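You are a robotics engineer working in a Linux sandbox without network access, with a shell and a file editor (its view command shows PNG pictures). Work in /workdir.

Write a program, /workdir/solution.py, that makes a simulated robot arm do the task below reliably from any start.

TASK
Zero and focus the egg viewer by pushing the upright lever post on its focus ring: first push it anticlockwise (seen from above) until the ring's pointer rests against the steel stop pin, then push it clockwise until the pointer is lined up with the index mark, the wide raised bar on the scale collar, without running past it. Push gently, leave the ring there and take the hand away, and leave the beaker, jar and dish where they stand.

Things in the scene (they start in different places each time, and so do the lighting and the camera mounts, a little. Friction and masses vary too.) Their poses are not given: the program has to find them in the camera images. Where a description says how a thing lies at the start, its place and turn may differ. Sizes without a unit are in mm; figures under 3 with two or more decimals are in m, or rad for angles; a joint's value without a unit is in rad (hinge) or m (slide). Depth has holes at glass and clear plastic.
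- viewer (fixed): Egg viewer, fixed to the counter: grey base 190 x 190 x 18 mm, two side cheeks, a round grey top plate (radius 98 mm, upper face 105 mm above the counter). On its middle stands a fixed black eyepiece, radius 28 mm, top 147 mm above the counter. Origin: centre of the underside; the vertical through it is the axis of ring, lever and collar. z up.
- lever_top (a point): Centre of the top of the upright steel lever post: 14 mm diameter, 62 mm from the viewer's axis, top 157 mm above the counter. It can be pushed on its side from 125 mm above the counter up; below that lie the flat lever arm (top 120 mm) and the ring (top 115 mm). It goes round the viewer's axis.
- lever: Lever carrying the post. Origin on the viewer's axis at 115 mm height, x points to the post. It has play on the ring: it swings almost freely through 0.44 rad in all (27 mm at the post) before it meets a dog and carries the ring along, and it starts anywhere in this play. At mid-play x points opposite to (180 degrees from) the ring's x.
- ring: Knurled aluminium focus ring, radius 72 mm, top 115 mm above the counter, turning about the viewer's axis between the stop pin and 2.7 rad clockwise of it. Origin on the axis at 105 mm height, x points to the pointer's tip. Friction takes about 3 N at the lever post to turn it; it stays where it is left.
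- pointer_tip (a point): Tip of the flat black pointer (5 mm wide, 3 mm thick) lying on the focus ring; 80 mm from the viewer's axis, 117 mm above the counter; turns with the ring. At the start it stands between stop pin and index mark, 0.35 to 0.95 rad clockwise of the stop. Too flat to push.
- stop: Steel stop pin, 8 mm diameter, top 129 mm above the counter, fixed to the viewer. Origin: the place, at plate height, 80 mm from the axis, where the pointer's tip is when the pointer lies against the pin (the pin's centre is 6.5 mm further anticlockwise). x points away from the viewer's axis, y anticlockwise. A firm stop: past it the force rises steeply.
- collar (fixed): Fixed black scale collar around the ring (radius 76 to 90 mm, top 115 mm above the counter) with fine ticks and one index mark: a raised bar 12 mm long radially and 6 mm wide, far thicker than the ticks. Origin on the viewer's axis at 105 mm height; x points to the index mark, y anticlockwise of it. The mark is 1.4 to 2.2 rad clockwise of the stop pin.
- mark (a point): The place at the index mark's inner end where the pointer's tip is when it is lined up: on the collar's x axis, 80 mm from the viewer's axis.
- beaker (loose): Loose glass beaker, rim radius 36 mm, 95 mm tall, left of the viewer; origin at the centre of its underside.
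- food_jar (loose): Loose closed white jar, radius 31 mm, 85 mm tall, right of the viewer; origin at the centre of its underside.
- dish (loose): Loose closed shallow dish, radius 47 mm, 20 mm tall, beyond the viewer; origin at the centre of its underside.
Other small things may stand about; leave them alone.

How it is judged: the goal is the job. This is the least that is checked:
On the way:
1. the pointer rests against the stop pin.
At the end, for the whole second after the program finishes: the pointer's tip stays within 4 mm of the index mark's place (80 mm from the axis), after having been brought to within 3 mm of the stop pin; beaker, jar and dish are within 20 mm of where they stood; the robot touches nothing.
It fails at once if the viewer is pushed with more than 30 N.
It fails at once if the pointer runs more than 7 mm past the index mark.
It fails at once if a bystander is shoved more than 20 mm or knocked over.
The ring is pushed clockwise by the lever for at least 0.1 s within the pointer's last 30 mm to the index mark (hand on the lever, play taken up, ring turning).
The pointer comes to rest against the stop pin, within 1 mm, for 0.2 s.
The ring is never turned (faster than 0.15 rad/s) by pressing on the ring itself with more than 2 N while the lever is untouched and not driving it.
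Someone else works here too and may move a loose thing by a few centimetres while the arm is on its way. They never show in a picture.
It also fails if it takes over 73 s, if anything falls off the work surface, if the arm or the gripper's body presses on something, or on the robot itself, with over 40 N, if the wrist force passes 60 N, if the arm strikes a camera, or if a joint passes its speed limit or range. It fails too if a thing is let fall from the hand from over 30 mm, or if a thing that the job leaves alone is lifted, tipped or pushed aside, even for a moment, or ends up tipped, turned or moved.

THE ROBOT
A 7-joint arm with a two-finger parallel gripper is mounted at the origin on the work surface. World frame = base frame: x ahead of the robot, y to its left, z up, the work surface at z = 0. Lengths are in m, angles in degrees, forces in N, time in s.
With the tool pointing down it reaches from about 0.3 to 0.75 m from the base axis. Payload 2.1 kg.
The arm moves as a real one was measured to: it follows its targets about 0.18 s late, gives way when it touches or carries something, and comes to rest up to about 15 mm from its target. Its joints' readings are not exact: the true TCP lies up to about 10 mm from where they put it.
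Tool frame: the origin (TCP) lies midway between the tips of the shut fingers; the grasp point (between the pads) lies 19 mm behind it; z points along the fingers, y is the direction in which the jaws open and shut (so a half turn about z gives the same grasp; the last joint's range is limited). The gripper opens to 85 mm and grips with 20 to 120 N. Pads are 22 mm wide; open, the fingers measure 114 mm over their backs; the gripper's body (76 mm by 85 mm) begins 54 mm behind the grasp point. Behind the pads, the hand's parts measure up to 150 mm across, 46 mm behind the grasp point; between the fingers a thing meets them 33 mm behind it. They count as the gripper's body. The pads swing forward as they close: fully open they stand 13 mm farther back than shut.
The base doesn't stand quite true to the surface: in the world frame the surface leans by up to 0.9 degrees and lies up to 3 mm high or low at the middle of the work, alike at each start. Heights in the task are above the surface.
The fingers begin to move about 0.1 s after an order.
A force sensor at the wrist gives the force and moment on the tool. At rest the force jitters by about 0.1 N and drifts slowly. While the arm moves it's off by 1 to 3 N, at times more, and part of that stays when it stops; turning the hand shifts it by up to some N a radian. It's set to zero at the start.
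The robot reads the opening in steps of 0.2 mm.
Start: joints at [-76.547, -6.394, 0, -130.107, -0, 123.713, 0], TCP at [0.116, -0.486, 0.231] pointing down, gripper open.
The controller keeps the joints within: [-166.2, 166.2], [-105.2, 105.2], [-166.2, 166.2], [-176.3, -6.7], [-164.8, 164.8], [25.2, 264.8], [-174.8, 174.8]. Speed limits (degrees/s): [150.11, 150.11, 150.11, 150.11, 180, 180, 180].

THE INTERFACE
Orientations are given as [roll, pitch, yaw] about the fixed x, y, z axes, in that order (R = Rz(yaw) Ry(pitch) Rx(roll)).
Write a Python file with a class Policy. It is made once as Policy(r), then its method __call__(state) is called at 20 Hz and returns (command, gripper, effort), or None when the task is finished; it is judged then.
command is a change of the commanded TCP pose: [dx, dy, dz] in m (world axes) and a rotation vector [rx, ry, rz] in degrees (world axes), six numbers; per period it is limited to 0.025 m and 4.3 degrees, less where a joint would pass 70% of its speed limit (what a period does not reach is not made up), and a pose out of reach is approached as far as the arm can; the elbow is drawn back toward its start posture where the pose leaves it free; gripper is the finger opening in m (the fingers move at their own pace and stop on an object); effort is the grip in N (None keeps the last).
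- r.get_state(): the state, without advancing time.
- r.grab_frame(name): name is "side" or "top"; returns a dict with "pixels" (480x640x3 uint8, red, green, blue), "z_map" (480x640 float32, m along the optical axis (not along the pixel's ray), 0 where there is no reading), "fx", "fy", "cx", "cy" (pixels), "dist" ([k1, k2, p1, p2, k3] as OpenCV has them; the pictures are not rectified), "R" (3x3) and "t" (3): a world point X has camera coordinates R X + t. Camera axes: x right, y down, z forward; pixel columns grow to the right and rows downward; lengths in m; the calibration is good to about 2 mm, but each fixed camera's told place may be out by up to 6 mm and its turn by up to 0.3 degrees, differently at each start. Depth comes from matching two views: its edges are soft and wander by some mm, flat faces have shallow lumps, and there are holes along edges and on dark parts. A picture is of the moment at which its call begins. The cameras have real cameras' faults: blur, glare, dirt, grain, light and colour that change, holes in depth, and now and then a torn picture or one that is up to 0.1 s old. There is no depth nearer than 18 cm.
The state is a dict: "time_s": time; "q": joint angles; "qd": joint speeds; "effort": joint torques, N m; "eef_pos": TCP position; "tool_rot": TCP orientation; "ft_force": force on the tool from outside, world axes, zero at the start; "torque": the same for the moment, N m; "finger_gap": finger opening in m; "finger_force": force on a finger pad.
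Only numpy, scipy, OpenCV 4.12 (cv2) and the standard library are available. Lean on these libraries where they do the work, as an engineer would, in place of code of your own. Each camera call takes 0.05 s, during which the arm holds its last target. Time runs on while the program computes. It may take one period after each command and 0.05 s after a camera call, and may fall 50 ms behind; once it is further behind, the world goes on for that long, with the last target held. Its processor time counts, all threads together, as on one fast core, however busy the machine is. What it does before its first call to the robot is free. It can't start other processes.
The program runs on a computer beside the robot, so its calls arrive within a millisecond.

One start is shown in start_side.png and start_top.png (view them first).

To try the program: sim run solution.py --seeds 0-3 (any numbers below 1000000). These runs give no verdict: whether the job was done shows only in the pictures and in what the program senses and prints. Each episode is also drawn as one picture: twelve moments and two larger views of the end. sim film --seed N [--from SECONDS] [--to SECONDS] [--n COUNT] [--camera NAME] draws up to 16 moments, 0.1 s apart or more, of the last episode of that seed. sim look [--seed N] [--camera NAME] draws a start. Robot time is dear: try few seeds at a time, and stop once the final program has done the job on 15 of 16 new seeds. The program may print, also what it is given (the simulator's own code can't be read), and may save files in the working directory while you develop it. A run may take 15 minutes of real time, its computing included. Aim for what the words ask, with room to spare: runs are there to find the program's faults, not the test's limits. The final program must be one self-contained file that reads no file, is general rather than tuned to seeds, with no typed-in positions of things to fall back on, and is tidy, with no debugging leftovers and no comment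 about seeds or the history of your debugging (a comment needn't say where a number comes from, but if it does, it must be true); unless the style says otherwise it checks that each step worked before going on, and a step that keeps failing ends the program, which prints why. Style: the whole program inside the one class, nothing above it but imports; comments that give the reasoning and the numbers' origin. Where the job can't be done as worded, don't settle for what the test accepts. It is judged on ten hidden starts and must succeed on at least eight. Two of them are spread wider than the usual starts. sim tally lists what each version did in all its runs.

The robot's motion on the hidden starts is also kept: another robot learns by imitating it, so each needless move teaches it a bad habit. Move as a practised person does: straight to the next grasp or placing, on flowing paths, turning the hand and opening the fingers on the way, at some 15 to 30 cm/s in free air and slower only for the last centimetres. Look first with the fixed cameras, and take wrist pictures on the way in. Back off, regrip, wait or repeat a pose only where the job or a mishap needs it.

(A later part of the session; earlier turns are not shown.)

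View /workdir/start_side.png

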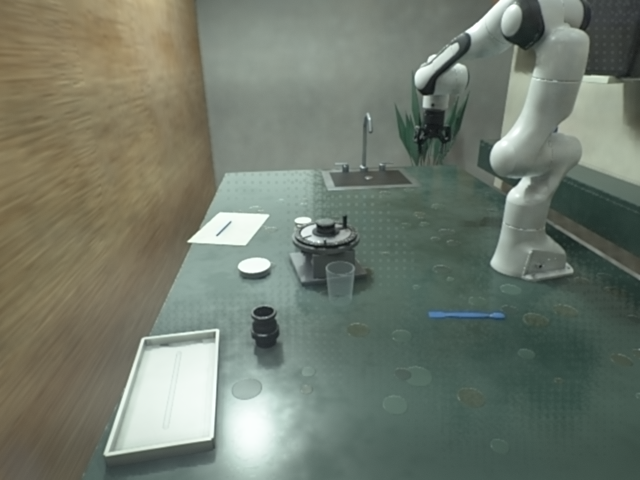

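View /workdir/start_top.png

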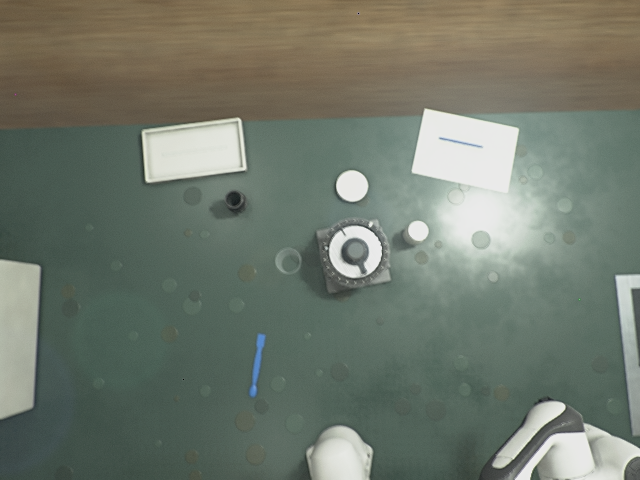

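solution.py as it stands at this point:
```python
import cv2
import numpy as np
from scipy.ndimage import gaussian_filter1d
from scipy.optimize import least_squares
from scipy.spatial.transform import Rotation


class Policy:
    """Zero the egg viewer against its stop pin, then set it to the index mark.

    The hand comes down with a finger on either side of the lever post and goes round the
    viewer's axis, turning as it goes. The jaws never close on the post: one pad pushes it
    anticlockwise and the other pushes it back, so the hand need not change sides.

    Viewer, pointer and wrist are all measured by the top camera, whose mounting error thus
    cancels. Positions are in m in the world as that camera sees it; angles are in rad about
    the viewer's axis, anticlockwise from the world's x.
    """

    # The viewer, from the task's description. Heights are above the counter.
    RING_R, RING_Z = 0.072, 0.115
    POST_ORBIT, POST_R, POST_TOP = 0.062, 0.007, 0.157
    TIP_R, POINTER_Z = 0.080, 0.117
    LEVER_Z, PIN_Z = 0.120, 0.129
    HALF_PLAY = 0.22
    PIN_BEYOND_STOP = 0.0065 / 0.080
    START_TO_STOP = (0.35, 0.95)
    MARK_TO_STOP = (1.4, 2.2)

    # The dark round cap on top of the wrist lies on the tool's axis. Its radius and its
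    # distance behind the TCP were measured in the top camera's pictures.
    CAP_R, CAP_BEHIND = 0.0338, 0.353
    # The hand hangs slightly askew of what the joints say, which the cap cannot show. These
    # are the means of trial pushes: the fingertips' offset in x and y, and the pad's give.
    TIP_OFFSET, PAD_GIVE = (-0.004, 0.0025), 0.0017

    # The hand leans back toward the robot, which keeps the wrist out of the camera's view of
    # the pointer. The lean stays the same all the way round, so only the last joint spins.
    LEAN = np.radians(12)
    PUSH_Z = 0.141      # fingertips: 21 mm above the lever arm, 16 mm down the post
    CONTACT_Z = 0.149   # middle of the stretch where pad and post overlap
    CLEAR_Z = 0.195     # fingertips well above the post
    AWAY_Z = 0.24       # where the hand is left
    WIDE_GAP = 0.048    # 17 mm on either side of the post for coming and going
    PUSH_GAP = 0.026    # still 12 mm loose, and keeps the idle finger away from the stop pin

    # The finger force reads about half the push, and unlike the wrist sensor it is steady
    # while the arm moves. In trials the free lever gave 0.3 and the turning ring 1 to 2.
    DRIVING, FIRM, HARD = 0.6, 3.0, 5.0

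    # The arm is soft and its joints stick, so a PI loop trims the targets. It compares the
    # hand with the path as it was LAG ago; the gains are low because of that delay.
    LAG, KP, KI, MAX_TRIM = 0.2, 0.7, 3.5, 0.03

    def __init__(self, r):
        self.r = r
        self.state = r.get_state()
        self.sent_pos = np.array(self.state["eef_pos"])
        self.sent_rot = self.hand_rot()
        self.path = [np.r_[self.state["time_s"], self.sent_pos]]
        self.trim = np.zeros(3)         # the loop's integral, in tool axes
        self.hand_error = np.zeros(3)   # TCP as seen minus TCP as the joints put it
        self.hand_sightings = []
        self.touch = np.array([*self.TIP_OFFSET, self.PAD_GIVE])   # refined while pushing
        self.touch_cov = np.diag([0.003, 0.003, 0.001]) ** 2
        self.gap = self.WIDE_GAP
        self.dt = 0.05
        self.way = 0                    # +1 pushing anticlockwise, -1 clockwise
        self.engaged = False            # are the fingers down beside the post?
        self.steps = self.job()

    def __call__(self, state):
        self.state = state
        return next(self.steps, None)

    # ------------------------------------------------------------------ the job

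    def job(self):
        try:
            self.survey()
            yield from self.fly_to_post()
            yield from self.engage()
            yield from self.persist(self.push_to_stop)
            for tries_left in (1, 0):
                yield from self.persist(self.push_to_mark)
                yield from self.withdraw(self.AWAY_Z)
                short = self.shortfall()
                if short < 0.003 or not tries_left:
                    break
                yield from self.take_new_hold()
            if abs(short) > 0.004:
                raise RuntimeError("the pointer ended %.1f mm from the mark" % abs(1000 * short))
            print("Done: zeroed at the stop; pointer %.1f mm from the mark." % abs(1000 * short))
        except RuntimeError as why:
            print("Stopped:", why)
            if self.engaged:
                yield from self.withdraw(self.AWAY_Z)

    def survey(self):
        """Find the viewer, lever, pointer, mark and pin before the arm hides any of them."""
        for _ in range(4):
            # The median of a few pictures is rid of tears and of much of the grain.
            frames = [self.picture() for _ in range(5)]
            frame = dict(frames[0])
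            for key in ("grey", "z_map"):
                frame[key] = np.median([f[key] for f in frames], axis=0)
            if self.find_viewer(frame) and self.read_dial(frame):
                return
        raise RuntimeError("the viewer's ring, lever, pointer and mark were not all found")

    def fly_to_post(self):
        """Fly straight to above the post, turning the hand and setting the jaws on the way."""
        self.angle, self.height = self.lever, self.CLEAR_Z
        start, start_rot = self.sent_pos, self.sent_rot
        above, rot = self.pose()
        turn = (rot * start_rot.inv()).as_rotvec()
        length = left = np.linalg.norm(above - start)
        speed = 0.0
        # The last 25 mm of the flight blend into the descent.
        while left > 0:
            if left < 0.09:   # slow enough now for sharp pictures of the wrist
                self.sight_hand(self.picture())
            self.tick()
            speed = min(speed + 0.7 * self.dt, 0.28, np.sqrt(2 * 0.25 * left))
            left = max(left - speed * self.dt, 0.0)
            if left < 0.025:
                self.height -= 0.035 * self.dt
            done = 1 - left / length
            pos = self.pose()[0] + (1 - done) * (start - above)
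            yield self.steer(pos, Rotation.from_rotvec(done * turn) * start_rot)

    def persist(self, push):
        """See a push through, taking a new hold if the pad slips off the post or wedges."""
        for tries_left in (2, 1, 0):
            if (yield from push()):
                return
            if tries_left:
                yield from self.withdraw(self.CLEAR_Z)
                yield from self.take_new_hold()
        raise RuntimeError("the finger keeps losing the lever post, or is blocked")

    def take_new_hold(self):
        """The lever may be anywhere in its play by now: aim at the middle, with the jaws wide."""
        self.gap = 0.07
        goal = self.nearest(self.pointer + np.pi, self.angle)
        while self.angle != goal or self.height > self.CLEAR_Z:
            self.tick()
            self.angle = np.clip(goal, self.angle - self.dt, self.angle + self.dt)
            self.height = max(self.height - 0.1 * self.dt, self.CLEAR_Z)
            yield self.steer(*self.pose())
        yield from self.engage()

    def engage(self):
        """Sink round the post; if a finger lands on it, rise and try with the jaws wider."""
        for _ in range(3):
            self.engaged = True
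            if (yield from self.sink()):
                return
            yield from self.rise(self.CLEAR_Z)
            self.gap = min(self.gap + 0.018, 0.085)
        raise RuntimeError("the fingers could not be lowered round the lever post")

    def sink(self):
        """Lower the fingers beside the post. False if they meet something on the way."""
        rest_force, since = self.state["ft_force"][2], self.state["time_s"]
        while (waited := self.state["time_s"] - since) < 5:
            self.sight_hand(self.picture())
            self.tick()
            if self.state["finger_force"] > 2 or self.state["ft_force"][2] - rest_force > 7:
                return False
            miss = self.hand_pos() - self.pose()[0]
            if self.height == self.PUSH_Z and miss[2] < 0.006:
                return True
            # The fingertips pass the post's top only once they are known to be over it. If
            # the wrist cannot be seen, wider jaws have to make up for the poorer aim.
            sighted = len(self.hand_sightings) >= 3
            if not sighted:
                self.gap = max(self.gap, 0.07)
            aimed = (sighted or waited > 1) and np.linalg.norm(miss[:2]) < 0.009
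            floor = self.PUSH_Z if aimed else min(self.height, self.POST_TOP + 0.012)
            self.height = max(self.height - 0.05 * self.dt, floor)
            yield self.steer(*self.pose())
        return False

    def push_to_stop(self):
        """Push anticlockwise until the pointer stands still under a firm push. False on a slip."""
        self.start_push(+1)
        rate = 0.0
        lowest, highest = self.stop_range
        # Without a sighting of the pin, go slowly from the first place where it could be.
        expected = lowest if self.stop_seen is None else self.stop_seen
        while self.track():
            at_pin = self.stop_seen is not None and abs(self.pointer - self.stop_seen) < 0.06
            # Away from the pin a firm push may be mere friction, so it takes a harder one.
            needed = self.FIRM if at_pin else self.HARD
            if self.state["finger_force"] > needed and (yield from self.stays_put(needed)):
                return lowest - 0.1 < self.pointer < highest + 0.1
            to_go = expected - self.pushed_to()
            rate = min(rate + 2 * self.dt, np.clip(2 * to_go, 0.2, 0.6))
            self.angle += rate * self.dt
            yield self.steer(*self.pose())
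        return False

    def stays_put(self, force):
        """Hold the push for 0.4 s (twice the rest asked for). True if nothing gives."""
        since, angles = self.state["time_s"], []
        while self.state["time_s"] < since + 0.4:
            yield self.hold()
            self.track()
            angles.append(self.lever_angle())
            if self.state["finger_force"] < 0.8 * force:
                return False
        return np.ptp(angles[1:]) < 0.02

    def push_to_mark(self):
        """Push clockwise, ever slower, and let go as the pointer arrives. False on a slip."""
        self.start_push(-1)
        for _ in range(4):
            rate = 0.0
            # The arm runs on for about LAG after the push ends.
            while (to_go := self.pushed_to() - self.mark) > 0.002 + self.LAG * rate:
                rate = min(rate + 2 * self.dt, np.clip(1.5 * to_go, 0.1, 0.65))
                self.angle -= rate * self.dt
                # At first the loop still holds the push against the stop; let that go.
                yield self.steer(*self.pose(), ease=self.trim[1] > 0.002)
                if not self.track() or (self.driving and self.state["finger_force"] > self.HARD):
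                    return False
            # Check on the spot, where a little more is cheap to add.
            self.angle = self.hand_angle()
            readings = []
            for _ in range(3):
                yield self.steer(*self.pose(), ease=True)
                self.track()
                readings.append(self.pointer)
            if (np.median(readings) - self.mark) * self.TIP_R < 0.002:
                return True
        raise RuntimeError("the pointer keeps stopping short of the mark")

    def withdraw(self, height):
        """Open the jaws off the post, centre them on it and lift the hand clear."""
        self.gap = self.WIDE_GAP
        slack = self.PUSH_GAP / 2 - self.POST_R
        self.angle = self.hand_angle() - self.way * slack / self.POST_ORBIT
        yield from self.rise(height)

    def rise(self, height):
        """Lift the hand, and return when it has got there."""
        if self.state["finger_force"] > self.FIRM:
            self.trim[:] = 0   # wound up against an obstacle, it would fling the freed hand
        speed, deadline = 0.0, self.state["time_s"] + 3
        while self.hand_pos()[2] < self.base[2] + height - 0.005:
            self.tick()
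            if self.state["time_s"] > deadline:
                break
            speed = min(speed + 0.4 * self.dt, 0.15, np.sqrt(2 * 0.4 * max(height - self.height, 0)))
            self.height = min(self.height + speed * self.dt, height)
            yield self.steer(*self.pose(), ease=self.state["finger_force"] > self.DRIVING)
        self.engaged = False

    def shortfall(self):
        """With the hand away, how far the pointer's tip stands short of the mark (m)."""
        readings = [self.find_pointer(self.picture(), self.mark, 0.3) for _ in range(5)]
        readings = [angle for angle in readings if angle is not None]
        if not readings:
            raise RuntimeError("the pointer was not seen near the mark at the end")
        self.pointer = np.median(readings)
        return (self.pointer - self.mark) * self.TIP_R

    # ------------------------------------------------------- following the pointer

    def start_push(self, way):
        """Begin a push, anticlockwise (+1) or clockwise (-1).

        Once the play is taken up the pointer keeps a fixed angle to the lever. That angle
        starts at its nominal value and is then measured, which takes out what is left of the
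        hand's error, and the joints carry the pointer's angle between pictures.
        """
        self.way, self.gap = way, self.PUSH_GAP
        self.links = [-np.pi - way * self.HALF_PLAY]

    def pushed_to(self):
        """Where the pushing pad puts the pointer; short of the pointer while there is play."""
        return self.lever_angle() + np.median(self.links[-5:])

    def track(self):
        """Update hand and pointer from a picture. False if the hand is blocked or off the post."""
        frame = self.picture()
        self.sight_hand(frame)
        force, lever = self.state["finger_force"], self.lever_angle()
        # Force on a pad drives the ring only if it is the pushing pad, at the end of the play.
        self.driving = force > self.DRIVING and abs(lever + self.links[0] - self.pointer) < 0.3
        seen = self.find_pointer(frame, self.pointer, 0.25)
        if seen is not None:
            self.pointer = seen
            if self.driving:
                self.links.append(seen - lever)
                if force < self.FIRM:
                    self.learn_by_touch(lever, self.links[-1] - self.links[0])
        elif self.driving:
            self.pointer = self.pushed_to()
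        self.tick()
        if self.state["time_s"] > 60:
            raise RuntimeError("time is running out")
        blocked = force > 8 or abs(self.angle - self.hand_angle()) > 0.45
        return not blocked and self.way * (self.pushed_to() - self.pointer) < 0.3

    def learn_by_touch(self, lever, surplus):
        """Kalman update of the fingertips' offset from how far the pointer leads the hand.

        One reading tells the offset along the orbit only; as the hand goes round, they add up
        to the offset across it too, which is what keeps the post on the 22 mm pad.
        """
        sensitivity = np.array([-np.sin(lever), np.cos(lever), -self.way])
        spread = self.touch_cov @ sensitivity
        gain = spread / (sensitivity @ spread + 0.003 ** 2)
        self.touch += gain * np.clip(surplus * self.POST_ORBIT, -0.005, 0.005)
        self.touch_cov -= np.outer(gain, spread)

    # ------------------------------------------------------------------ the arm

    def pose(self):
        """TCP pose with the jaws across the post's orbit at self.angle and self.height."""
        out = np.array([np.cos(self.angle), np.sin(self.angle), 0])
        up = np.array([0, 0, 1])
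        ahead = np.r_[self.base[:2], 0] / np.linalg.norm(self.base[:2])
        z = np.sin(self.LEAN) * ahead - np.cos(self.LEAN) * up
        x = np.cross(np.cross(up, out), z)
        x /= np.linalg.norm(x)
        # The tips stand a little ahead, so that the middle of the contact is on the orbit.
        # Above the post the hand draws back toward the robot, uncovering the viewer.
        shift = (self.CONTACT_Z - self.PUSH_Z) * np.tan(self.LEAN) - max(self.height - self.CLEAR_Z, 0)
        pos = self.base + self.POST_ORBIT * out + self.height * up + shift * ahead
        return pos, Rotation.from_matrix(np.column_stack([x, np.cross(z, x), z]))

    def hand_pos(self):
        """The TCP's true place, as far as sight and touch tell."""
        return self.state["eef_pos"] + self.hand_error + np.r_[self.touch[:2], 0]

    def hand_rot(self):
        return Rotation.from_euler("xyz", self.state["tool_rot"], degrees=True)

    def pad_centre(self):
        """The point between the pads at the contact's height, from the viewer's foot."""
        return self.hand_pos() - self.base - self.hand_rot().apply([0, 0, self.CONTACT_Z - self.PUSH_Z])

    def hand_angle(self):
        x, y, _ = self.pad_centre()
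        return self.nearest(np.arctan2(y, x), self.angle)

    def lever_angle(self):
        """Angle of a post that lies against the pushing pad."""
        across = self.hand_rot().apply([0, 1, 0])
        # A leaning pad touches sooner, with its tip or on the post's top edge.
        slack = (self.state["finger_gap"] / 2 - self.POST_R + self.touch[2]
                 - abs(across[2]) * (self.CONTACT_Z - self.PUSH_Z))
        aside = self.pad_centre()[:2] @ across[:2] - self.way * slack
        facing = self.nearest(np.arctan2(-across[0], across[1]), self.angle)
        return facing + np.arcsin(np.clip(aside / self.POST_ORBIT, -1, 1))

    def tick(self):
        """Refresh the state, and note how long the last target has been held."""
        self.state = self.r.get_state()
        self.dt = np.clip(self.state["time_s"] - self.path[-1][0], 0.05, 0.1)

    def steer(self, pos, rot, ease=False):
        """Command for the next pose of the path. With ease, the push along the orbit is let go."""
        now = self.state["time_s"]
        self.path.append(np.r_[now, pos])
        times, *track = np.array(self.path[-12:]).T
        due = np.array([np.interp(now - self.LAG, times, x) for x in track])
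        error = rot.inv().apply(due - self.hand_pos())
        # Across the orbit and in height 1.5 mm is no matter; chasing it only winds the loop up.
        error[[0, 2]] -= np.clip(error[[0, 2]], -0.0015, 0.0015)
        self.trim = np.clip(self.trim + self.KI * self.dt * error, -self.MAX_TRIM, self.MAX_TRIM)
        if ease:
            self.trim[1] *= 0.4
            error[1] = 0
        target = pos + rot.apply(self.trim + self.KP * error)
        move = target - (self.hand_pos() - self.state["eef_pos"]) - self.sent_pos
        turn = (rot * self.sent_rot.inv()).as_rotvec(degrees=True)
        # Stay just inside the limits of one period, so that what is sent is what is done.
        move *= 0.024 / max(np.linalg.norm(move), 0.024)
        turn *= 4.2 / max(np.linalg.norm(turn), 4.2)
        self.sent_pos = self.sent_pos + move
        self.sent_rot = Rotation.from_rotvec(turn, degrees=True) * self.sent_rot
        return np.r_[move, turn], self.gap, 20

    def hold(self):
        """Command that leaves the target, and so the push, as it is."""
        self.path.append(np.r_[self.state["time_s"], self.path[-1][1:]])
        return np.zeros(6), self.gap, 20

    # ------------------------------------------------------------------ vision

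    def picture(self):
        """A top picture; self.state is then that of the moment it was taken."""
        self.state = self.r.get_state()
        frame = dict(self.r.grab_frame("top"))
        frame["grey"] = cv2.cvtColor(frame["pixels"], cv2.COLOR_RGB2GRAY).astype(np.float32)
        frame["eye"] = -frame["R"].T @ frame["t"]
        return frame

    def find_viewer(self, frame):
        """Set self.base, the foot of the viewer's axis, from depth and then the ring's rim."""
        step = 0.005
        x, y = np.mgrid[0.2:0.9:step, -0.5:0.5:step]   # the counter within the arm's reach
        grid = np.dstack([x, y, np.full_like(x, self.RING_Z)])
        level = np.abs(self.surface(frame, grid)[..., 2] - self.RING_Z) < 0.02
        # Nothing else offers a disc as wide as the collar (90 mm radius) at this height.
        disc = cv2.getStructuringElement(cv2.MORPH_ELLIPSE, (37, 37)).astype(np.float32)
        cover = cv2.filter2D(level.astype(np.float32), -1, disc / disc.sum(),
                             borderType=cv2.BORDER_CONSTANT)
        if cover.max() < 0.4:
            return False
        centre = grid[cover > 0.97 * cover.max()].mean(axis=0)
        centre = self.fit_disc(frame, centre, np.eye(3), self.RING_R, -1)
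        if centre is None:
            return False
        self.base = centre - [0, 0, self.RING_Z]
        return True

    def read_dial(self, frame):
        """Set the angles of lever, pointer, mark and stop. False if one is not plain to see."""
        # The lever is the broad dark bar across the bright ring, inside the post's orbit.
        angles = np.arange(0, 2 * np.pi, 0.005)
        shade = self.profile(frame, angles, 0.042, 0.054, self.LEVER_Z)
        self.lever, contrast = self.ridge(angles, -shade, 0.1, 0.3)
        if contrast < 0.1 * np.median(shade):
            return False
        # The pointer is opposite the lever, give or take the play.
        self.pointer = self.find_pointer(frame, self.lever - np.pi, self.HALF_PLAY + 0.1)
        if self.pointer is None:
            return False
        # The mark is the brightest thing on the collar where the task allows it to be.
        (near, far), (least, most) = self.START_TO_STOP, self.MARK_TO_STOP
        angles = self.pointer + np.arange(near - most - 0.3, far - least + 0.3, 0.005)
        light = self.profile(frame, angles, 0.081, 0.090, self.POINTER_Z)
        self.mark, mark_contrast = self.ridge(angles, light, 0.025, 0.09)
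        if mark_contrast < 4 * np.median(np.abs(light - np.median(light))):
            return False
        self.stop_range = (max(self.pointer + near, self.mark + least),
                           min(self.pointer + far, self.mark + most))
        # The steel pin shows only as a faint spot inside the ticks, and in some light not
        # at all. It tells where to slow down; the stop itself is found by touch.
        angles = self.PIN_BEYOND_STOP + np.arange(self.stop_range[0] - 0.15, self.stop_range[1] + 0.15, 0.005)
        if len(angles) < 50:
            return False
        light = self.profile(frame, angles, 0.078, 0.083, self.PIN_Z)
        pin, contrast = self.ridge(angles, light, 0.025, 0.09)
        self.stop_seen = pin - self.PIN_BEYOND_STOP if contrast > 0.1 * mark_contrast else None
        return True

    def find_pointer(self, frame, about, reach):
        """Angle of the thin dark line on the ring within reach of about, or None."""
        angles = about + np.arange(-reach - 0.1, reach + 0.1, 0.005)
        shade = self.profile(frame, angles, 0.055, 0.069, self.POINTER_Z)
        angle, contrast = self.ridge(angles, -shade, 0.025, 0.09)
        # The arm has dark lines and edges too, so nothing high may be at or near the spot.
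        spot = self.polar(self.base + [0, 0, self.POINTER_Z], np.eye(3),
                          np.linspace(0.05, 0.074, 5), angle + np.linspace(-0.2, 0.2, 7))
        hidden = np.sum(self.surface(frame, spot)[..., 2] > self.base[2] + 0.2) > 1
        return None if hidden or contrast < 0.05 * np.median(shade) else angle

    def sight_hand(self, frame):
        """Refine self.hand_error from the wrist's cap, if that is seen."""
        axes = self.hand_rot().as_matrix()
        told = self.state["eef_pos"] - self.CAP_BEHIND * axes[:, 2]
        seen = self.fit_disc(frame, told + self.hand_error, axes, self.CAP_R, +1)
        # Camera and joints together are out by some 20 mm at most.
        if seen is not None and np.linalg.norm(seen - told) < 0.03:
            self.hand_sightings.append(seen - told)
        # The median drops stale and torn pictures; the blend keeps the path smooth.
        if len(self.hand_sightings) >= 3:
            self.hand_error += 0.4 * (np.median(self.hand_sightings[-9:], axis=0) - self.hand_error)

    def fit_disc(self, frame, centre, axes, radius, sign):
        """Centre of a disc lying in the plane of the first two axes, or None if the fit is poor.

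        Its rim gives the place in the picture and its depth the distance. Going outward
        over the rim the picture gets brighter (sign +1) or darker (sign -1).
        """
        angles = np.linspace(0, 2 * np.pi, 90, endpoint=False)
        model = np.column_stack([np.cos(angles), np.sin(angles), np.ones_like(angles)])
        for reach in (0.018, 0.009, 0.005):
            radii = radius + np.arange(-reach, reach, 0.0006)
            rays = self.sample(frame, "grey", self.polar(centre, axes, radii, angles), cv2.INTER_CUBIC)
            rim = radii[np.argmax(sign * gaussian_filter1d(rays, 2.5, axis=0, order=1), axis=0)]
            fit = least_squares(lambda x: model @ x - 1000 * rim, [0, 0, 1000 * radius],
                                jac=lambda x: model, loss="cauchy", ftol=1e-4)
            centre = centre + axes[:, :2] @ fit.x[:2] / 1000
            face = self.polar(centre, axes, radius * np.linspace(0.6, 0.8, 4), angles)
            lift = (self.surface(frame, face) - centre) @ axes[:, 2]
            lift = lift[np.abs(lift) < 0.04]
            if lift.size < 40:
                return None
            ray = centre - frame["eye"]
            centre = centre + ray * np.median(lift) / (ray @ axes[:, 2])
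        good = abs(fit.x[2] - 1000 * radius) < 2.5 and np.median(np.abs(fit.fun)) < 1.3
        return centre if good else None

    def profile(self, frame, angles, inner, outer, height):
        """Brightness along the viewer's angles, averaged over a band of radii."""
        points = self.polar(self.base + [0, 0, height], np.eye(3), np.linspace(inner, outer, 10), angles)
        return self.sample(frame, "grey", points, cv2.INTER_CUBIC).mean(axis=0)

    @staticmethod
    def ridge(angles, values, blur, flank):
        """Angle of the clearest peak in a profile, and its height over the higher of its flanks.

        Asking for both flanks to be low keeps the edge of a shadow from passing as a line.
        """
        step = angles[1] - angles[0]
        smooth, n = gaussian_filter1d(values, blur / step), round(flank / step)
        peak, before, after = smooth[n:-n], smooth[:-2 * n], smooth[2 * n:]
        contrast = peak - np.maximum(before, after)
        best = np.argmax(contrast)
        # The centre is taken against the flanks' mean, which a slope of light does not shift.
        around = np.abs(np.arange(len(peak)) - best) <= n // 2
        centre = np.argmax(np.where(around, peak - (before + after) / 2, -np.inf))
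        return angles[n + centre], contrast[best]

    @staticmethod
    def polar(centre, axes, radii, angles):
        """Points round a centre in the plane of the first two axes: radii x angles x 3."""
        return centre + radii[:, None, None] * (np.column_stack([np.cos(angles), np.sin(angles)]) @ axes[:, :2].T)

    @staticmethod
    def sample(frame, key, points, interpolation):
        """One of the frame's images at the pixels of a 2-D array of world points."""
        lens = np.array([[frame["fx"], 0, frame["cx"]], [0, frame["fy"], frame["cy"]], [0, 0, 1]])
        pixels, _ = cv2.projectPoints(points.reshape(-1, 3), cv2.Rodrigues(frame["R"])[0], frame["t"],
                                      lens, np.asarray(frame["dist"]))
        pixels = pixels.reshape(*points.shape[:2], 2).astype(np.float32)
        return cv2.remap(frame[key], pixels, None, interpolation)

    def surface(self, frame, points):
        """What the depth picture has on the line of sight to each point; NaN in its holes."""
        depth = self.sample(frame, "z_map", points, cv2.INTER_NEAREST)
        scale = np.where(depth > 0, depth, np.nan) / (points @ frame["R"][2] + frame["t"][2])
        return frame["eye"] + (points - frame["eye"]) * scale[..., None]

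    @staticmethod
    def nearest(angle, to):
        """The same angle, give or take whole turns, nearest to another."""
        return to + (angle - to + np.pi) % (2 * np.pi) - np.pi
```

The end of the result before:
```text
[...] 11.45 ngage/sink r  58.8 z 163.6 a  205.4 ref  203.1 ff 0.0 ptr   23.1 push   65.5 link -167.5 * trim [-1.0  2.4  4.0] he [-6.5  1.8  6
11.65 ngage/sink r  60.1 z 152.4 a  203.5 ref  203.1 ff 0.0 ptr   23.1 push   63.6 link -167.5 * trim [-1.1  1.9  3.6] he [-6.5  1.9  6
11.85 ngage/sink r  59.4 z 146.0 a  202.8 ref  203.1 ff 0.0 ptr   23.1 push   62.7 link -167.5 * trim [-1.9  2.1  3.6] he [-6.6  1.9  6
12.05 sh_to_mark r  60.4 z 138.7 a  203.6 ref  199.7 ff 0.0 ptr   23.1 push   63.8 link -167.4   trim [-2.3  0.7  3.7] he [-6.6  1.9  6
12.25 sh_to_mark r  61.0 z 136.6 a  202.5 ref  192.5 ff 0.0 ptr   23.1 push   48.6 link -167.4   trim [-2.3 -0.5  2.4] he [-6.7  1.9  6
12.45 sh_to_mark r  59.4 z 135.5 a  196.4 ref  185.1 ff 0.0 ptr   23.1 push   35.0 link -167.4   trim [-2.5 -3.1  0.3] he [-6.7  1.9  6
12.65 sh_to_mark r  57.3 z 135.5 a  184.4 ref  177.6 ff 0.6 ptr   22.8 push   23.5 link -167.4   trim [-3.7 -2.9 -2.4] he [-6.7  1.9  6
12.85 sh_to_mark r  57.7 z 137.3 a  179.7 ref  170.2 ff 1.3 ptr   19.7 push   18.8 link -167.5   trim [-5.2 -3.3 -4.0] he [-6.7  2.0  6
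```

```bash
cd /workdir; python3 - <<'E'
s=open('solution.py').read()
def rep(a,b):
    global s
    assert s.count(a)==1,a
    s=s.replace(a,b)
def between(a,b,new):
    global s
    i=s.index(a); j=s.index(b,i); s=s[:i]+new+s[j:]
rep('''the gains are low because of that delay.
    LAG, KP, KI, MAX_TRIM = 0.2, 0.7, 3.5, 0.03
''','''the gains are low because of that delay, and
    # lowest along the tool, where the arm overshoots most.
    LAG, MAX_TRIM = 0.2, 0.03
    KP, KI = np.array([0.7, 0.7, 0.4]), np.array([3.5, 3.5, 2.0])
''')
rep("self.height - 0.05 * self.dt, floor","self.height - 0.045 * self.dt, floor")
rep('''        self.way = 0 ''','''        self.last_stall = np.inf        # pointer's angle when the ring last refused to turn
        self.driving = False            # is the pad turning the ring?
        self.way = 0 ''')
between("        lowest, highest = self.stop_range","    def stays_put",'''        lowest, highest = self.stop_range
        # Without a sighting of the pin, go slowly from the first place where it could be.
        expected = lowest if self.stop_seen is None else self.stop_seen
        while self.track():
            force = self.state["finger_force"]
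            from_pin = np.inf if self.stop_seen is None else abs(self.pointer - self.stop_seen)
            # Away from the pin a firm push may be mere friction, so it takes a harder one.
            needed = self.FIRM if from_pin < 0.04 else self.HARD
            if force > needed and (yield from self.stays_put(needed)):
                # A stall that belies the sighting may be a wedged finger: it counts only if
                # it happens again at the same place from a new hold.
                believed = self.stop_seen is None or abs(self.pointer - self.last_stall) < 0.03
                self.last_stall = self.pointer
                return from_pin < 0.1 or (believed and lowest - 0.1 < self.pointer < highest + 0.1)
            to_go = 0 if force > self.FIRM else min(expected, self.last_stall) - self.pushed_to()
            rate = min(rate + 2 * self.dt, np.clip(2 * to_go, 0.2, 0.6))
            self.angle += rate * self.dt
            yield self.steer(*self.pose())
        return False

''')
rep('''        angles = self.PIN_BEYOND_STOP + np.arange(self.stop_range[0] - 0.15, self.stop_range[1] + 0.15, 0.005)
        if len(angles) < 50:
            return False
''','''        lowest, highest = self.stop_range
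        if highest < lowest - 0.1:
            return False
        angles = self.PIN_BEYOND_STOP + np.arange(lowest - 0.17, highest + 0.17, 0.005)
''')
rep('''        points = self.polar(self.base + [0, 0, height], np.eye(3), np.linspace(inner, outer, 10), angles)
''','''        radii = np.linspace(inner, outer, 10)
        points = self.polar(self.base + [0, 0, height], np.eye(3), radii, angles)
''')
rep('''        return centre + radii[:, None, None] * (np.column_stack([np.cos(angles), np.sin(angles)]) @ axes[:, :2].T)
''','''        spokes = np.column_stack([np.cos(angles), np.sin(angles)]) @ axes[:, :2].T
        return centre + radii[:, None, None] * spokes
''')
open('solution.py','w').write(s)
E
cat solution.py; python3 lk.py
```

```text
import cv2
import numpy as np
from scipy.ndimage import gaussian_filter1d
from scipy.optimize import least_squares
from scipy.spatial.transform import Rotation


class Policy:
    """Zero the egg viewer against its stop pin, then set it to the index mark.

    The hand comes down with a finger on either side of the lever post and goes round the
    viewer's axis, turning as it goes. The jaws never close on the post: one pad pushes it
    anticlockwise and the other pushes it back, so the hand need not change sides.

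    Viewer, pointer and wrist are all measured by the top camera, whose mounting error thus
    cancels. Positions are in m in the world as that camera sees it; angles are in rad about
    the viewer's axis, anticlockwise from the world's x.
    """

    # The viewer, from the task's description. Heights are above the counter.
    RING_R, RING_Z = 0.072, 0.115
    POST_ORBIT, POST_R, POST_TOP = 0.062, 0.007, 0.157
    TIP_R, POINTER_Z = 0.080, 0.117
    LEVER_Z, PIN_Z = 0.120, 0.129
    HALF_PLAY = 0.22
    PIN_BEYOND_STOP = 0.0065 / 0.080
    START_TO_STOP = (0.35, 0.95)
    MARK_TO_STOP = (1.4, 2.2)

    # The dark round cap on top of the wrist lies on the tool's axis. Its radius and its
    # distance behind the TCP were measured in the top camera's pictures.
    CAP_R, CAP_BEHIND = 0.0338, 0.353
    # The hand hangs slightly askew of what the joints say, which the cap cannot show. These
    # are the means of trial pushes: the fingertips' offset in x and y, and the pad's give.
    TIP_OFFSET, PAD_GIVE = (-0.004, 0.0025), 0.0017

    # The hand leans back toward the robot, which keeps the wrist out of the camera's view of
    # the pointer. The lean stays the same all the way round, so only the last joint spins.
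    LEAN = np.radians(12)
    PUSH_Z = 0.141      # fingertips: 21 mm above the lever arm, 16 mm down the post
    CONTACT_Z = 0.149   # middle of the stretch where pad and post overlap
    CLEAR_Z = 0.195     # fingertips well above the post
    AWAY_Z = 0.24       # where the hand is left
    WIDE_GAP = 0.048    # 17 mm on either side of the post for coming and going
    PUSH_GAP = 0.026    # still 12 mm loose, and keeps the idle finger away from the stop pin

    # The finger force reads about half the push, and unlike the wrist sensor it is steady
    # while the arm moves. In trials the free lever gave 0.3 and the turning ring 1 to 2.
    DRIVING, FIRM, HARD = 0.6, 3.0, 5.0

    # The arm is soft and its joints stick, so a PI loop trims the targets. It compares the
    # hand with the path as it was LAG ago; the gains are low because of that delay, and
    # lowest along the tool, where the arm overshoots most.
    LAG, MAX_TRIM = 0.2, 0.03
    KP, KI = np.array([0.7, 0.7, 0.4]), np.array([3.5, 3.5, 2.0])

    def __init__(self, r):
        self.r = r
        self.state = r.get_state()
        self.sent_pos = np.array(self.state["eef_pos"])
        self.sent_rot = self.hand_rot()
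        self.path = [np.r_[self.state["time_s"], self.sent_pos]]
        self.trim = np.zeros(3)         # the loop's integral, in tool axes
        self.hand_error = np.zeros(3)   # TCP as seen minus TCP as the joints put it
        self.hand_sightings = []
        self.touch = np.array([*self.TIP_OFFSET, self.PAD_GIVE])   # refined while pushing
        self.touch_cov = np.diag([0.003, 0.003, 0.001]) ** 2
        self.gap = self.WIDE_GAP
        self.dt = 0.05
        self.last_stall = np.inf        # pointer's angle when the ring last refused to turn
        self.driving = False            # is the pad turning the ring?
        self.way = 0                    # +1 pushing anticlockwise, -1 clockwise
        self.engaged = False            # are the fingers down beside the post?
        self.steps = self.job()

    def __call__(self, state):
        self.state = state
        return next(self.steps, None)

    # ------------------------------------------------------------------ the job

    def job(self):
        try:
            self.survey()
            yield from self.fly_to_post()
            yield from self.engage()
            yield from self.persist(self.push_to_stop)
            for tries_left in (1, 0):
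                yield from self.persist(self.push_to_mark)
                yield from self.withdraw(self.AWAY_Z)
                short = self.shortfall()
                if short < 0.003 or not tries_left:
                    break
                yield from self.take_new_hold()
            if abs(short) > 0.004:
                raise RuntimeError("the pointer ended %.1f mm from the mark" % abs(1000 * short))
            print("Done: zeroed at the stop; pointer %.1f mm from the mark." % abs(1000 * short))
        except RuntimeError as why:
            print("Stopped:", why)
            if self.engaged:
                yield from self.withdraw(self.AWAY_Z)

    def survey(self):
        """Find the viewer, lever, pointer, mark and pin before the arm hides any of them."""
        for _ in range(4):
            # The median of a few pictures is rid of tears and of much of the grain.
            frames = [self.picture() for _ in range(5)]
            frame = dict(frames[0])
            for key in ("grey", "z_map"):
                frame[key] = np.median([f[key] for f in frames], axis=0)
            if self.find_viewer(frame) and self.read_dial(frame):
                return
        raise RuntimeError("the viewer's ring, lever, pointer and mark were not all found")

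    def fly_to_post(self):
        """Fly straight to above the post, turning the hand and setting the jaws on the way."""
        self.angle, self.height = self.lever, self.CLEAR_Z
        start, start_rot = self.sent_pos, self.sent_rot
        above, rot = self.pose()
        turn = (rot * start_rot.inv()).as_rotvec()
        length = left = np.linalg.norm(above - start)
        speed = 0.0
        # The last 25 mm of the flight blend into the descent.
        while left > 0:
            if left < 0.09:   # slow enough now for sharp pictures of the wrist
                self.sight_hand(self.picture())
            self.tick()
            speed = min(speed + 0.7 * self.dt, 0.28, np.sqrt(2 * 0.25 * left))
            left = max(left - speed * self.dt, 0.0)
            if left < 0.025:
                self.height -= 0.035 * self.dt
            done = 1 - left / length
            pos = self.pose()[0] + (1 - done) * (start - above)
            yield self.steer(pos, Rotation.from_rotvec(done * turn) * start_rot)

    def persist(self, push):
        """See a push through, taking a new hold if the pad slips off the post or wedges."""
        for tries_left in (2, 1, 0):
            if (yield from push()):
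                return
            if tries_left:
                yield from self.withdraw(self.CLEAR_Z)
                yield from self.take_new_hold()
        raise RuntimeError("the finger keeps losing the lever post, or is blocked")

    def take_new_hold(self):
        """The lever may be anywhere in its play by now: aim at the middle, with the jaws wide."""
        self.gap = 0.07
        goal = self.nearest(self.pointer + np.pi, self.angle)
        while self.angle != goal or self.height > self.CLEAR_Z:
            self.tick()
            self.angle = np.clip(goal, self.angle - self.dt, self.angle + self.dt)
            self.height = max(self.height - 0.1 * self.dt, self.CLEAR_Z)
            yield self.steer(*self.pose())
        yield from self.engage()

    def engage(self):
        """Sink round the post; if a finger lands on it, rise and try with the jaws wider."""
        for _ in range(3):
            self.engaged = True
            if (yield from self.sink()):
                return
            yield from self.rise(self.CLEAR_Z)
            self.gap = min(self.gap + 0.018, 0.085)
        raise RuntimeError("the fingers could not be lowered round the lever post")

    def sink(self):
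        """Lower the fingers beside the post. False if they meet something on the way."""
        rest_force, since = self.state["ft_force"][2], self.state["time_s"]
        while (waited := self.state["time_s"] - since) < 5:
            self.sight_hand(self.picture())
            self.tick()
            if self.state["finger_force"] > 2 or self.state["ft_force"][2] - rest_force > 7:
                return False
            miss = self.hand_pos() - self.pose()[0]
            if self.height == self.PUSH_Z and miss[2] < 0.006:
                return True
            # The fingertips pass the post's top only once they are known to be over it. If
            # the wrist cannot be seen, wider jaws have to make up for the poorer aim.
            sighted = len(self.hand_sightings) >= 3
            if not sighted:
                self.gap = max(self.gap, 0.07)
            aimed = (sighted or waited > 1) and np.linalg.norm(miss[:2]) < 0.009
            floor = self.PUSH_Z if aimed else min(self.height, self.POST_TOP + 0.012)
            self.height = max(self.height - 0.045 * self.dt, floor)
            yield self.steer(*self.pose())
        return False

    def push_to_stop(self):
        """Push anticlockwise until the pointer stands still under a firm push. False on a slip."""
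        self.start_push(+1)
        rate = 0.0
        lowest, highest = self.stop_range
        # Without a sighting of the pin, go slowly from the first place where it could be.
        expected = lowest if self.stop_seen is None else self.stop_seen
        while self.track():
            force = self.state["finger_force"]
            from_pin = np.inf if self.stop_seen is None else abs(self.pointer - self.stop_seen)
            # Away from the pin a firm push may be mere friction, so it takes a harder one.
            needed = self.FIRM if from_pin < 0.04 else self.HARD
            if force > needed and (yield from self.stays_put(needed)):
                # A stall that belies the sighting may be a wedged finger: it counts only if
                # it happens again at the same place from a new hold.
                believed = self.stop_seen is None or abs(self.pointer - self.last_stall) < 0.03
                self.last_stall = self.pointer
                return from_pin < 0.1 or (believed and lowest - 0.1 < self.pointer < highest + 0.1)
            to_go = 0 if force > self.FIRM else min(expected, self.last_stall) - self.pushed_to()
            rate = min(rate + 2 * self.dt, np.clip(2 * to_go, 0.2, 0.6))
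            self.angle += rate * self.dt
            yield self.steer(*self.pose())
        return False

    def stays_put(self, force):
        """Hold the push for 0.4 s (twice the rest asked for). True if nothing gives."""
        since, angles = self.state["time_s"], []
        while self.state["time_s"] < since + 0.4:
            yield self.hold()
            self.track()
            angles.append(self.lever_angle())
            if self.state["finger_force"] < 0.8 * force:
                return False
        return np.ptp(angles[1:]) < 0.02

    def push_to_mark(self):
        """Push clockwise, ever slower, and let go as the pointer arrives. False on a slip."""
        self.start_push(-1)
        for _ in range(4):
            rate = 0.0
            # The arm runs on for about LAG after the push ends.
            while (to_go := self.pushed_to() - self.mark) > 0.002 + self.LAG * rate:
                rate = min(rate + 2 * self.dt, np.clip(1.5 * to_go, 0.1, 0.65))
                self.angle -= rate * self.dt
                # At first the loop still holds the push against the stop; let that go.
                yield self.steer(*self.pose(), ease=self.trim[1] > 0.002)
                if not self.track() or (self.driving and self.state["finger_force"] > self.HARD):
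                    return False
            # Check on the spot, where a little more is cheap to add.
            self.angle = self.hand_angle()
            readings = []
            for _ in range(3):
                yield self.steer(*self.pose(), ease=True)
                self.track()
                readings.append(self.pointer)
            if (np.median(readings) - self.mark) * self.TIP_R < 0.002:
                return True
        raise RuntimeError("the pointer keeps stopping short of the mark")

    def withdraw(self, height):
        """Open the jaws off the post, centre them on it and lift the hand clear."""
        self.gap = self.WIDE_GAP
        slack = self.PUSH_GAP / 2 - self.POST_R
        self.angle = self.hand_angle() - self.way * slack / self.POST_ORBIT
        yield from self.rise(height)

    def rise(self, height):
        """Lift the hand, and return when it has got there."""
        if self.state["finger_force"] > self.FIRM:
            self.trim[:] = 0   # wound up against an obstacle, it would fling the freed hand
        speed, deadline = 0.0, self.state["time_s"] + 3
        while self.hand_pos()[2] < self.base[2] + height - 0.005:
            self.tick()
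            if self.state["time_s"] > deadline:
                break
            speed = min(speed + 0.4 * self.dt, 0.15, np.sqrt(2 * 0.4 * max(height - self.height, 0)))
            self.height = min(self.height + speed * self.dt, height)
            yield self.steer(*self.pose(), ease=self.state["finger_force"] > self.DRIVING)
        self.engaged = False

    def shortfall(self):
        """With the hand away, how far the pointer's tip stands short of the mark (m)."""
        readings = [self.find_pointer(self.picture(), self.mark, 0.3) for _ in range(5)]
        readings = [angle for angle in readings if angle is not None]
        if not readings:
            raise RuntimeError("the pointer was not seen near the mark at the end")
        self.pointer = np.median(readings)
        return (self.pointer - self.mark) * self.TIP_R

    # ------------------------------------------------------- following the pointer

    def start_push(self, way):
        """Begin a push, anticlockwise (+1) or clockwise (-1).

        Once the play is taken up the pointer keeps a fixed angle to the lever. That angle
        starts at its nominal value and is then measured, which takes out what is left of the
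        hand's error, and the joints carry the pointer's angle between pictures.
        """
        self.way, self.gap = way, self.PUSH_GAP
        self.links = [-np.pi - way * self.HALF_PLAY]

    def pushed_to(self):
        """Where the pushing pad puts the pointer; short of the pointer while there is play."""
        return self.lever_angle() + np.median(self.links[-5:])

    def track(self):
        """Update hand and pointer from a picture. False if the hand is blocked or off the post."""
        frame = self.picture()
        self.sight_hand(frame)
        force, lever = self.state["finger_force"], self.lever_angle()
        # Force on a pad drives the ring only if it is the pushing pad, at the end of the play.
        self.driving = force > self.DRIVING and abs(lever + self.links[0] - self.pointer) < 0.3
        seen = self.find_pointer(frame, self.pointer, 0.25)
        if seen is not None:
            self.pointer = seen
            if self.driving:
                self.links.append(seen - lever)
                if force < self.FIRM:
                    self.learn_by_touch(lever, self.links[-1] - self.links[0])
        elif self.driving:
            self.pointer = self.pushed_to()
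        self.tick()
        if self.state["time_s"] > 60:
            raise RuntimeError("time is running out")
        blocked = force > 8 or abs(self.angle - self.hand_angle()) > 0.45
        return not blocked and self.way * (self.pushed_to() - self.pointer) < 0.3

    def learn_by_touch(self, lever, surplus):
        """Kalman update of the fingertips' offset from how far the pointer leads the hand.

        One reading tells the offset along the orbit only; as the hand goes round, they add up
        to the offset across it too, which is what keeps the post on the 22 mm pad.
        """
        sensitivity = np.array([-np.sin(lever), np.cos(lever), -self.way])
        spread = self.touch_cov @ sensitivity
        gain = spread / (sensitivity @ spread + 0.003 ** 2)
        self.touch += gain * np.clip(surplus * self.POST_ORBIT, -0.005, 0.005)
        self.touch_cov -= np.outer(gain, spread)

    # ------------------------------------------------------------------ the arm

    def pose(self):
        """TCP pose with the jaws across the post's orbit at self.angle and self.height."""
        out = np.array([np.cos(self.angle), np.sin(self.angle), 0])
        up = np.array([0, 0, 1])
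        ahead = np.r_[self.base[:2], 0] / np.linalg.norm(self.base[:2])
        z = np.sin(self.LEAN) * ahead - np.cos(self.LEAN) * up
        x = np.cross(np.cross(up, out), z)
        x /= np.linalg.norm(x)
        # The tips stand a little ahead, so that the middle of the contact is on the orbit.
        # Above the post the hand draws back toward the robot, uncovering the viewer.
        shift = (self.CONTACT_Z - self.PUSH_Z) * np.tan(self.LEAN) - max(self.height - self.CLEAR_Z, 0)
        pos = self.base + self.POST_ORBIT * out + self.height * up + shift * ahead
        return pos, Rotation.from_matrix(np.column_stack([x, np.cross(z, x), z]))

    def hand_pos(self):
        """The TCP's true place, as far as sight and touch tell."""
        return self.state["eef_pos"] + self.hand_error + np.r_[self.touch[:2], 0]

    def hand_rot(self):
        return Rotation.from_euler("xyz", self.state["tool_rot"], degrees=True)

    def pad_centre(self):
        """The point between the pads at the contact's height, from the viewer's foot."""
        return self.hand_pos() - self.base - self.hand_rot().apply([0, 0, self.CONTACT_Z - self.PUSH_Z])

    def hand_angle(self):
        x, y, _ = self.pad_centre()
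        return self.nearest(np.arctan2(y, x), self.angle)

    def lever_angle(self):
        """Angle of a post that lies against the pushing pad."""
        across = self.hand_rot().apply([0, 1, 0])
        # A leaning pad touches sooner, with its tip or on the post's top edge.
        slack = (self.state["finger_gap"] / 2 - self.POST_R + self.touch[2]
                 - abs(across[2]) * (self.CONTACT_Z - self.PUSH_Z))
        aside = self.pad_centre()[:2] @ across[:2] - self.way * slack
        facing = self.nearest(np.arctan2(-across[0], across[1]), self.angle)
        return facing + np.arcsin(np.clip(aside / self.POST_ORBIT, -1, 1))

    def tick(self):
        """Refresh the state, and note how long the last target has been held."""
        self.state = self.r.get_state()
        self.dt = np.clip(self.state["time_s"] - self.path[-1][0], 0.05, 0.1)

    def steer(self, pos, rot, ease=False):
        """Command for the next pose of the path. With ease, the push along the orbit is let go."""
        now = self.state["time_s"]
        self.path.append(np.r_[now, pos])
        times, *track = np.array(self.path[-12:]).T
        due = np.array([np.interp(now - self.LAG, times, x) for x in track])
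        error = rot.inv().apply(due - self.hand_pos())
        # Across the orbit and in height 1.5 mm is no matter; chasing it only winds the loop up.
        error[[0, 2]] -= np.clip(error[[0, 2]], -0.0015, 0.0015)
        self.trim = np.clip(self.trim + self.KI * self.dt * error, -self.MAX_TRIM, self.MAX_TRIM)
        if ease:
            self.trim[1] *= 0.4
            error[1] = 0
        target = pos + rot.apply(self.trim + self.KP * error)
        move = target - (self.hand_pos() - self.state["eef_pos"]) - self.sent_pos
        turn = (rot * self.sent_rot.inv()).as_rotvec(degrees=True)
        # Stay just inside the limits of one period, so that what is sent is what is done.
        move *= 0.024 / max(np.linalg.norm(move), 0.024)
        turn *= 4.2 / max(np.linalg.norm(turn), 4.2)
        self.sent_pos = self.sent_pos + move
        self.sent_rot = Rotation.from_rotvec(turn, degrees=True) * self.sent_rot
        return np.r_[move, turn], self.gap, 20

    def hold(self):
        """Command that leaves the target, and so the push, as it is."""
        self.path.append(np.r_[self.state["time_s"], self.path[-1][1:]])
        return np.zeros(6), self.gap, 20

    # ------------------------------------------------------------------ vision

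    def picture(self):
        """A top picture; self.state is then that of the moment it was taken."""
        self.state = self.r.get_state()
        frame = dict(self.r.grab_frame("top"))
        frame["grey"] = cv2.cvtColor(frame["pixels"], cv2.COLOR_RGB2GRAY).astype(np.float32)
        frame["eye"] = -frame["R"].T @ frame["t"]
        return frame

    def find_viewer(self, frame):
        """Set self.base, the foot of the viewer's axis, from depth and then the ring's rim."""
        step = 0.005
        x, y = np.mgrid[0.2:0.9:step, -0.5:0.5:step]   # the counter within the arm's reach
        grid = np.dstack([x, y, np.full_like(x, self.RING_Z)])
        level = np.abs(self.surface(frame, grid)[..., 2] - self.RING_Z) < 0.02
        # Nothing else offers a disc as wide as the collar (90 mm radius) at this height.
        disc = cv2.getStructuringElement(cv2.MORPH_ELLIPSE, (37, 37)).astype(np.float32)
        cover = cv2.filter2D(level.astype(np.float32), -1, disc / disc.sum(),
                             borderType=cv2.BORDER_CONSTANT)
        if cover.max() < 0.4:
            return False
        centre = grid[cover > 0.97 * cover.max()].mean(axis=0)
        centre = self.fit_disc(frame, centre, np.eye(3), self.RING_R, -1)
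        if centre is None:
            return False
        self.base = centre - [0, 0, self.RING_Z]
        return True

    def read_dial(self, frame):
        """Set the angles of lever, pointer, mark and stop. False if one is not plain to see."""
        # The lever is the broad dark bar across the bright ring, inside the post's orbit.
        angles = np.arange(0, 2 * np.pi, 0.005)
        shade = self.profile(frame, angles, 0.042, 0.054, self.LEVER_Z)
        self.lever, contrast = self.ridge(angles, -shade, 0.1, 0.3)
        if contrast < 0.1 * np.median(shade):
            return False
        # The pointer is opposite the lever, give or take the play.
        self.pointer = self.find_pointer(frame, self.lever - np.pi, self.HALF_PLAY + 0.1)
        if self.pointer is None:
            return False
        # The mark is the brightest thing on the collar where the task allows it to be.
        (near, far), (least, most) = self.START_TO_STOP, self.MARK_TO_STOP
        angles = self.pointer + np.arange(near - most - 0.3, far - least + 0.3, 0.005)
        light = self.profile(frame, angles, 0.081, 0.090, self.POINTER_Z)
        self.mark, mark_contrast = self.ridge(angles, light, 0.025, 0.09)
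        if mark_contrast < 4 * np.median(np.abs(light - np.median(light))):
            return False
        self.stop_range = (max(self.pointer + near, self.mark + least),
                           min(self.pointer + far, self.mark + most))
        # The steel pin shows only as a faint spot inside the ticks, and in some light not
        # at all. It tells where to slow down; the stop itself is found by touch.
        lowest, highest = self.stop_range
        if highest < lowest - 0.1:
            return False
        angles = self.PIN_BEYOND_STOP + np.arange(lowest - 0.17, highest + 0.17, 0.005)
        light = self.profile(frame, angles, 0.078, 0.083, self.PIN_Z)
        pin, contrast = self.ridge(angles, light, 0.025, 0.09)
        self.stop_seen = pin - self.PIN_BEYOND_STOP if contrast > 0.1 * mark_contrast else None
        return True

    def find_pointer(self, frame, about, reach):
        """Angle of the thin dark line on the ring within reach of about, or None."""
        angles = about + np.arange(-reach - 0.1, reach + 0.1, 0.005)
        shade = self.profile(frame, angles, 0.055, 0.069, self.POINTER_Z)
        angle, contrast = self.ridge(angles, -shade, 0.025, 0.09)
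        # The arm has dark lines and edges too, so nothing high may be at or near the spot.
        spot = self.polar(self.base + [0, 0, self.POINTER_Z], np.eye(3),
                          np.linspace(0.05, 0.074, 5), angle + np.linspace(-0.2, 0.2, 7))
        hidden = np.sum(self.surface(frame, spot)[..., 2] > self.base[2] + 0.2) > 1
        return None if hidden or contrast < 0.05 * np.median(shade) else angle

    def sight_hand(self, frame):
        """Refine self.hand_error from the wrist's cap, if that is seen."""
        axes = self.hand_rot().as_matrix()
        told = self.state["eef_pos"] - self.CAP_BEHIND * axes[:, 2]
        seen = self.fit_disc(frame, told + self.hand_error, axes, self.CAP_R, +1)
        # Camera and joints together are out by some 20 mm at most.
        if seen is not None and np.linalg.norm(seen - told) < 0.03:
            self.hand_sightings.append(seen - told)
        # The median drops stale and torn pictures; the blend keeps the path smooth.
        if len(self.hand_sightings) >= 3:
            self.hand_error += 0.4 * (np.median(self.hand_sightings[-9:], axis=0) - self.hand_error)

    def fit_disc(self, frame, centre, axes, radius, sign):
        """Centre of a disc lying in the plane of the first two axes, or None if the fit is poor.

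        Its rim gives the place in the picture and its depth the distance. Going outward
        over the rim the picture gets brighter (sign +1) or darker (sign -1).
        """
        angles = np.linspace(0, 2 * np.pi, 90, endpoint=False)
        model = np.column_stack([np.cos(angles), np.sin(angles), np.ones_like(angles)])
        for reach in (0.018, 0.009, 0.005):
            radii = radius + np.arange(-reach, reach, 0.0006)
            rays = self.sample(frame, "grey", self.polar(centre, axes, radii, angles), cv2.INTER_CUBIC)
            rim = radii[np.argmax(sign * gaussian_filter1d(rays, 2.5, axis=0, order=1), axis=0)]
            fit = least_squares(lambda x: model @ x - 1000 * rim, [0, 0, 1000 * radius],
                                jac=lambda x: model, loss="cauchy", ftol=1e-4)
            centre = centre + axes[:, :2] @ fit.x[:2] / 1000
            face = self.polar(centre, axes, radius * np.linspace(0.6, 0.8, 4), angles)
            lift = (self.surface(frame, face) - centre) @ axes[:, 2]
            lift = lift[np.abs(lift) < 0.04]
            if lift.size < 40:
                return None
            ray = centre - frame["eye"]
            centre = centre + ray * np.median(lift) / (ray @ axes[:, 2])
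        good = abs(fit.x[2] - 1000 * radius) < 2.5 and np.median(np.abs(fit.fun)) < 1.3
        return centre if good else None

    def profile(self, frame, angles, inner, outer, height):
        """Brightness along the viewer's angles, averaged over a band of radii."""
        radii = np.linspace(inner, outer, 10)
        points = self.polar(self.base + [0, 0, height], np.eye(3), radii, angles)
        return self.sample(frame, "grey", points, cv2.INTER_CUBIC).mean(axis=0)

    @staticmethod
    def ridge(angles, values, blur, flank):
        """Angle of the clearest peak in a profile, and its height over the higher of its flanks.

        Asking for both flanks to be low keeps the edge of a shadow from passing as a line.
        """
        step = angles[1] - angles[0]
        smooth, n = gaussian_filter1d(values, blur / step), round(flank / step)
        peak, before, after = smooth[n:-n], smooth[:-2 * n], smooth[2 * n:]
        contrast = peak - np.maximum(before, after)
        best = np.argmax(contrast)
        # The centre is taken against the flanks' mean, which a slope of light does not shift.
        around = np.abs(np.arange(len(peak)) - best) <= n // 2
        centre = np.argmax(np.where(around, peak - (before + after) / 2, -np.inf))
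        return angles[n + centre], contrast[best]

    @staticmethod
    def polar(centre, axes, radii, angles):
        """Points round a centre in the plane of the first two axes: radii x angles x 3."""
        spokes = np.column_stack([np.cos(angles), np.sin(angles)]) @ axes[:, :2].T
        return centre + radii[:, None, None] * spokes

    @staticmethod
    def sample(frame, key, points, interpolation):
        """One of the frame's images at the pixels of a 2-D array of world points."""
        lens = np.array([[frame["fx"], 0, frame["cx"]], [0, frame["fy"], frame["cy"]], [0, 0, 1]])
        pixels, _ = cv2.projectPoints(points.reshape(-1, 3), cv2.Rodrigues(frame["R"])[0], frame["t"],
                                      lens, np.asarray(frame["dist"]))
        pixels = pixels.reshape(*points.shape[:2], 2).astype(np.float32)
        return cv2.remap(frame[key], pixels, None, interpolation)

    def surface(self, frame, points):
        """What the depth picture has on the line of sight to each point; NaN in its holes."""
        depth = self.sample(frame, "z_map", points, cv2.INTER_NEAREST)
        scale = np.where(depth > 0, depth, np.nan) / (points @ frame["R"][2] + frame["t"][2])
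        return frame["eye"] + (points - frame["eye"]) * scale[..., None]

    @staticmethod
    def nearest(angle, to):
        """The same angle, give or take whole turns, nearest to another."""
        return to + (angle - to + np.pi) % (2 * np.pi) - np.pi
```

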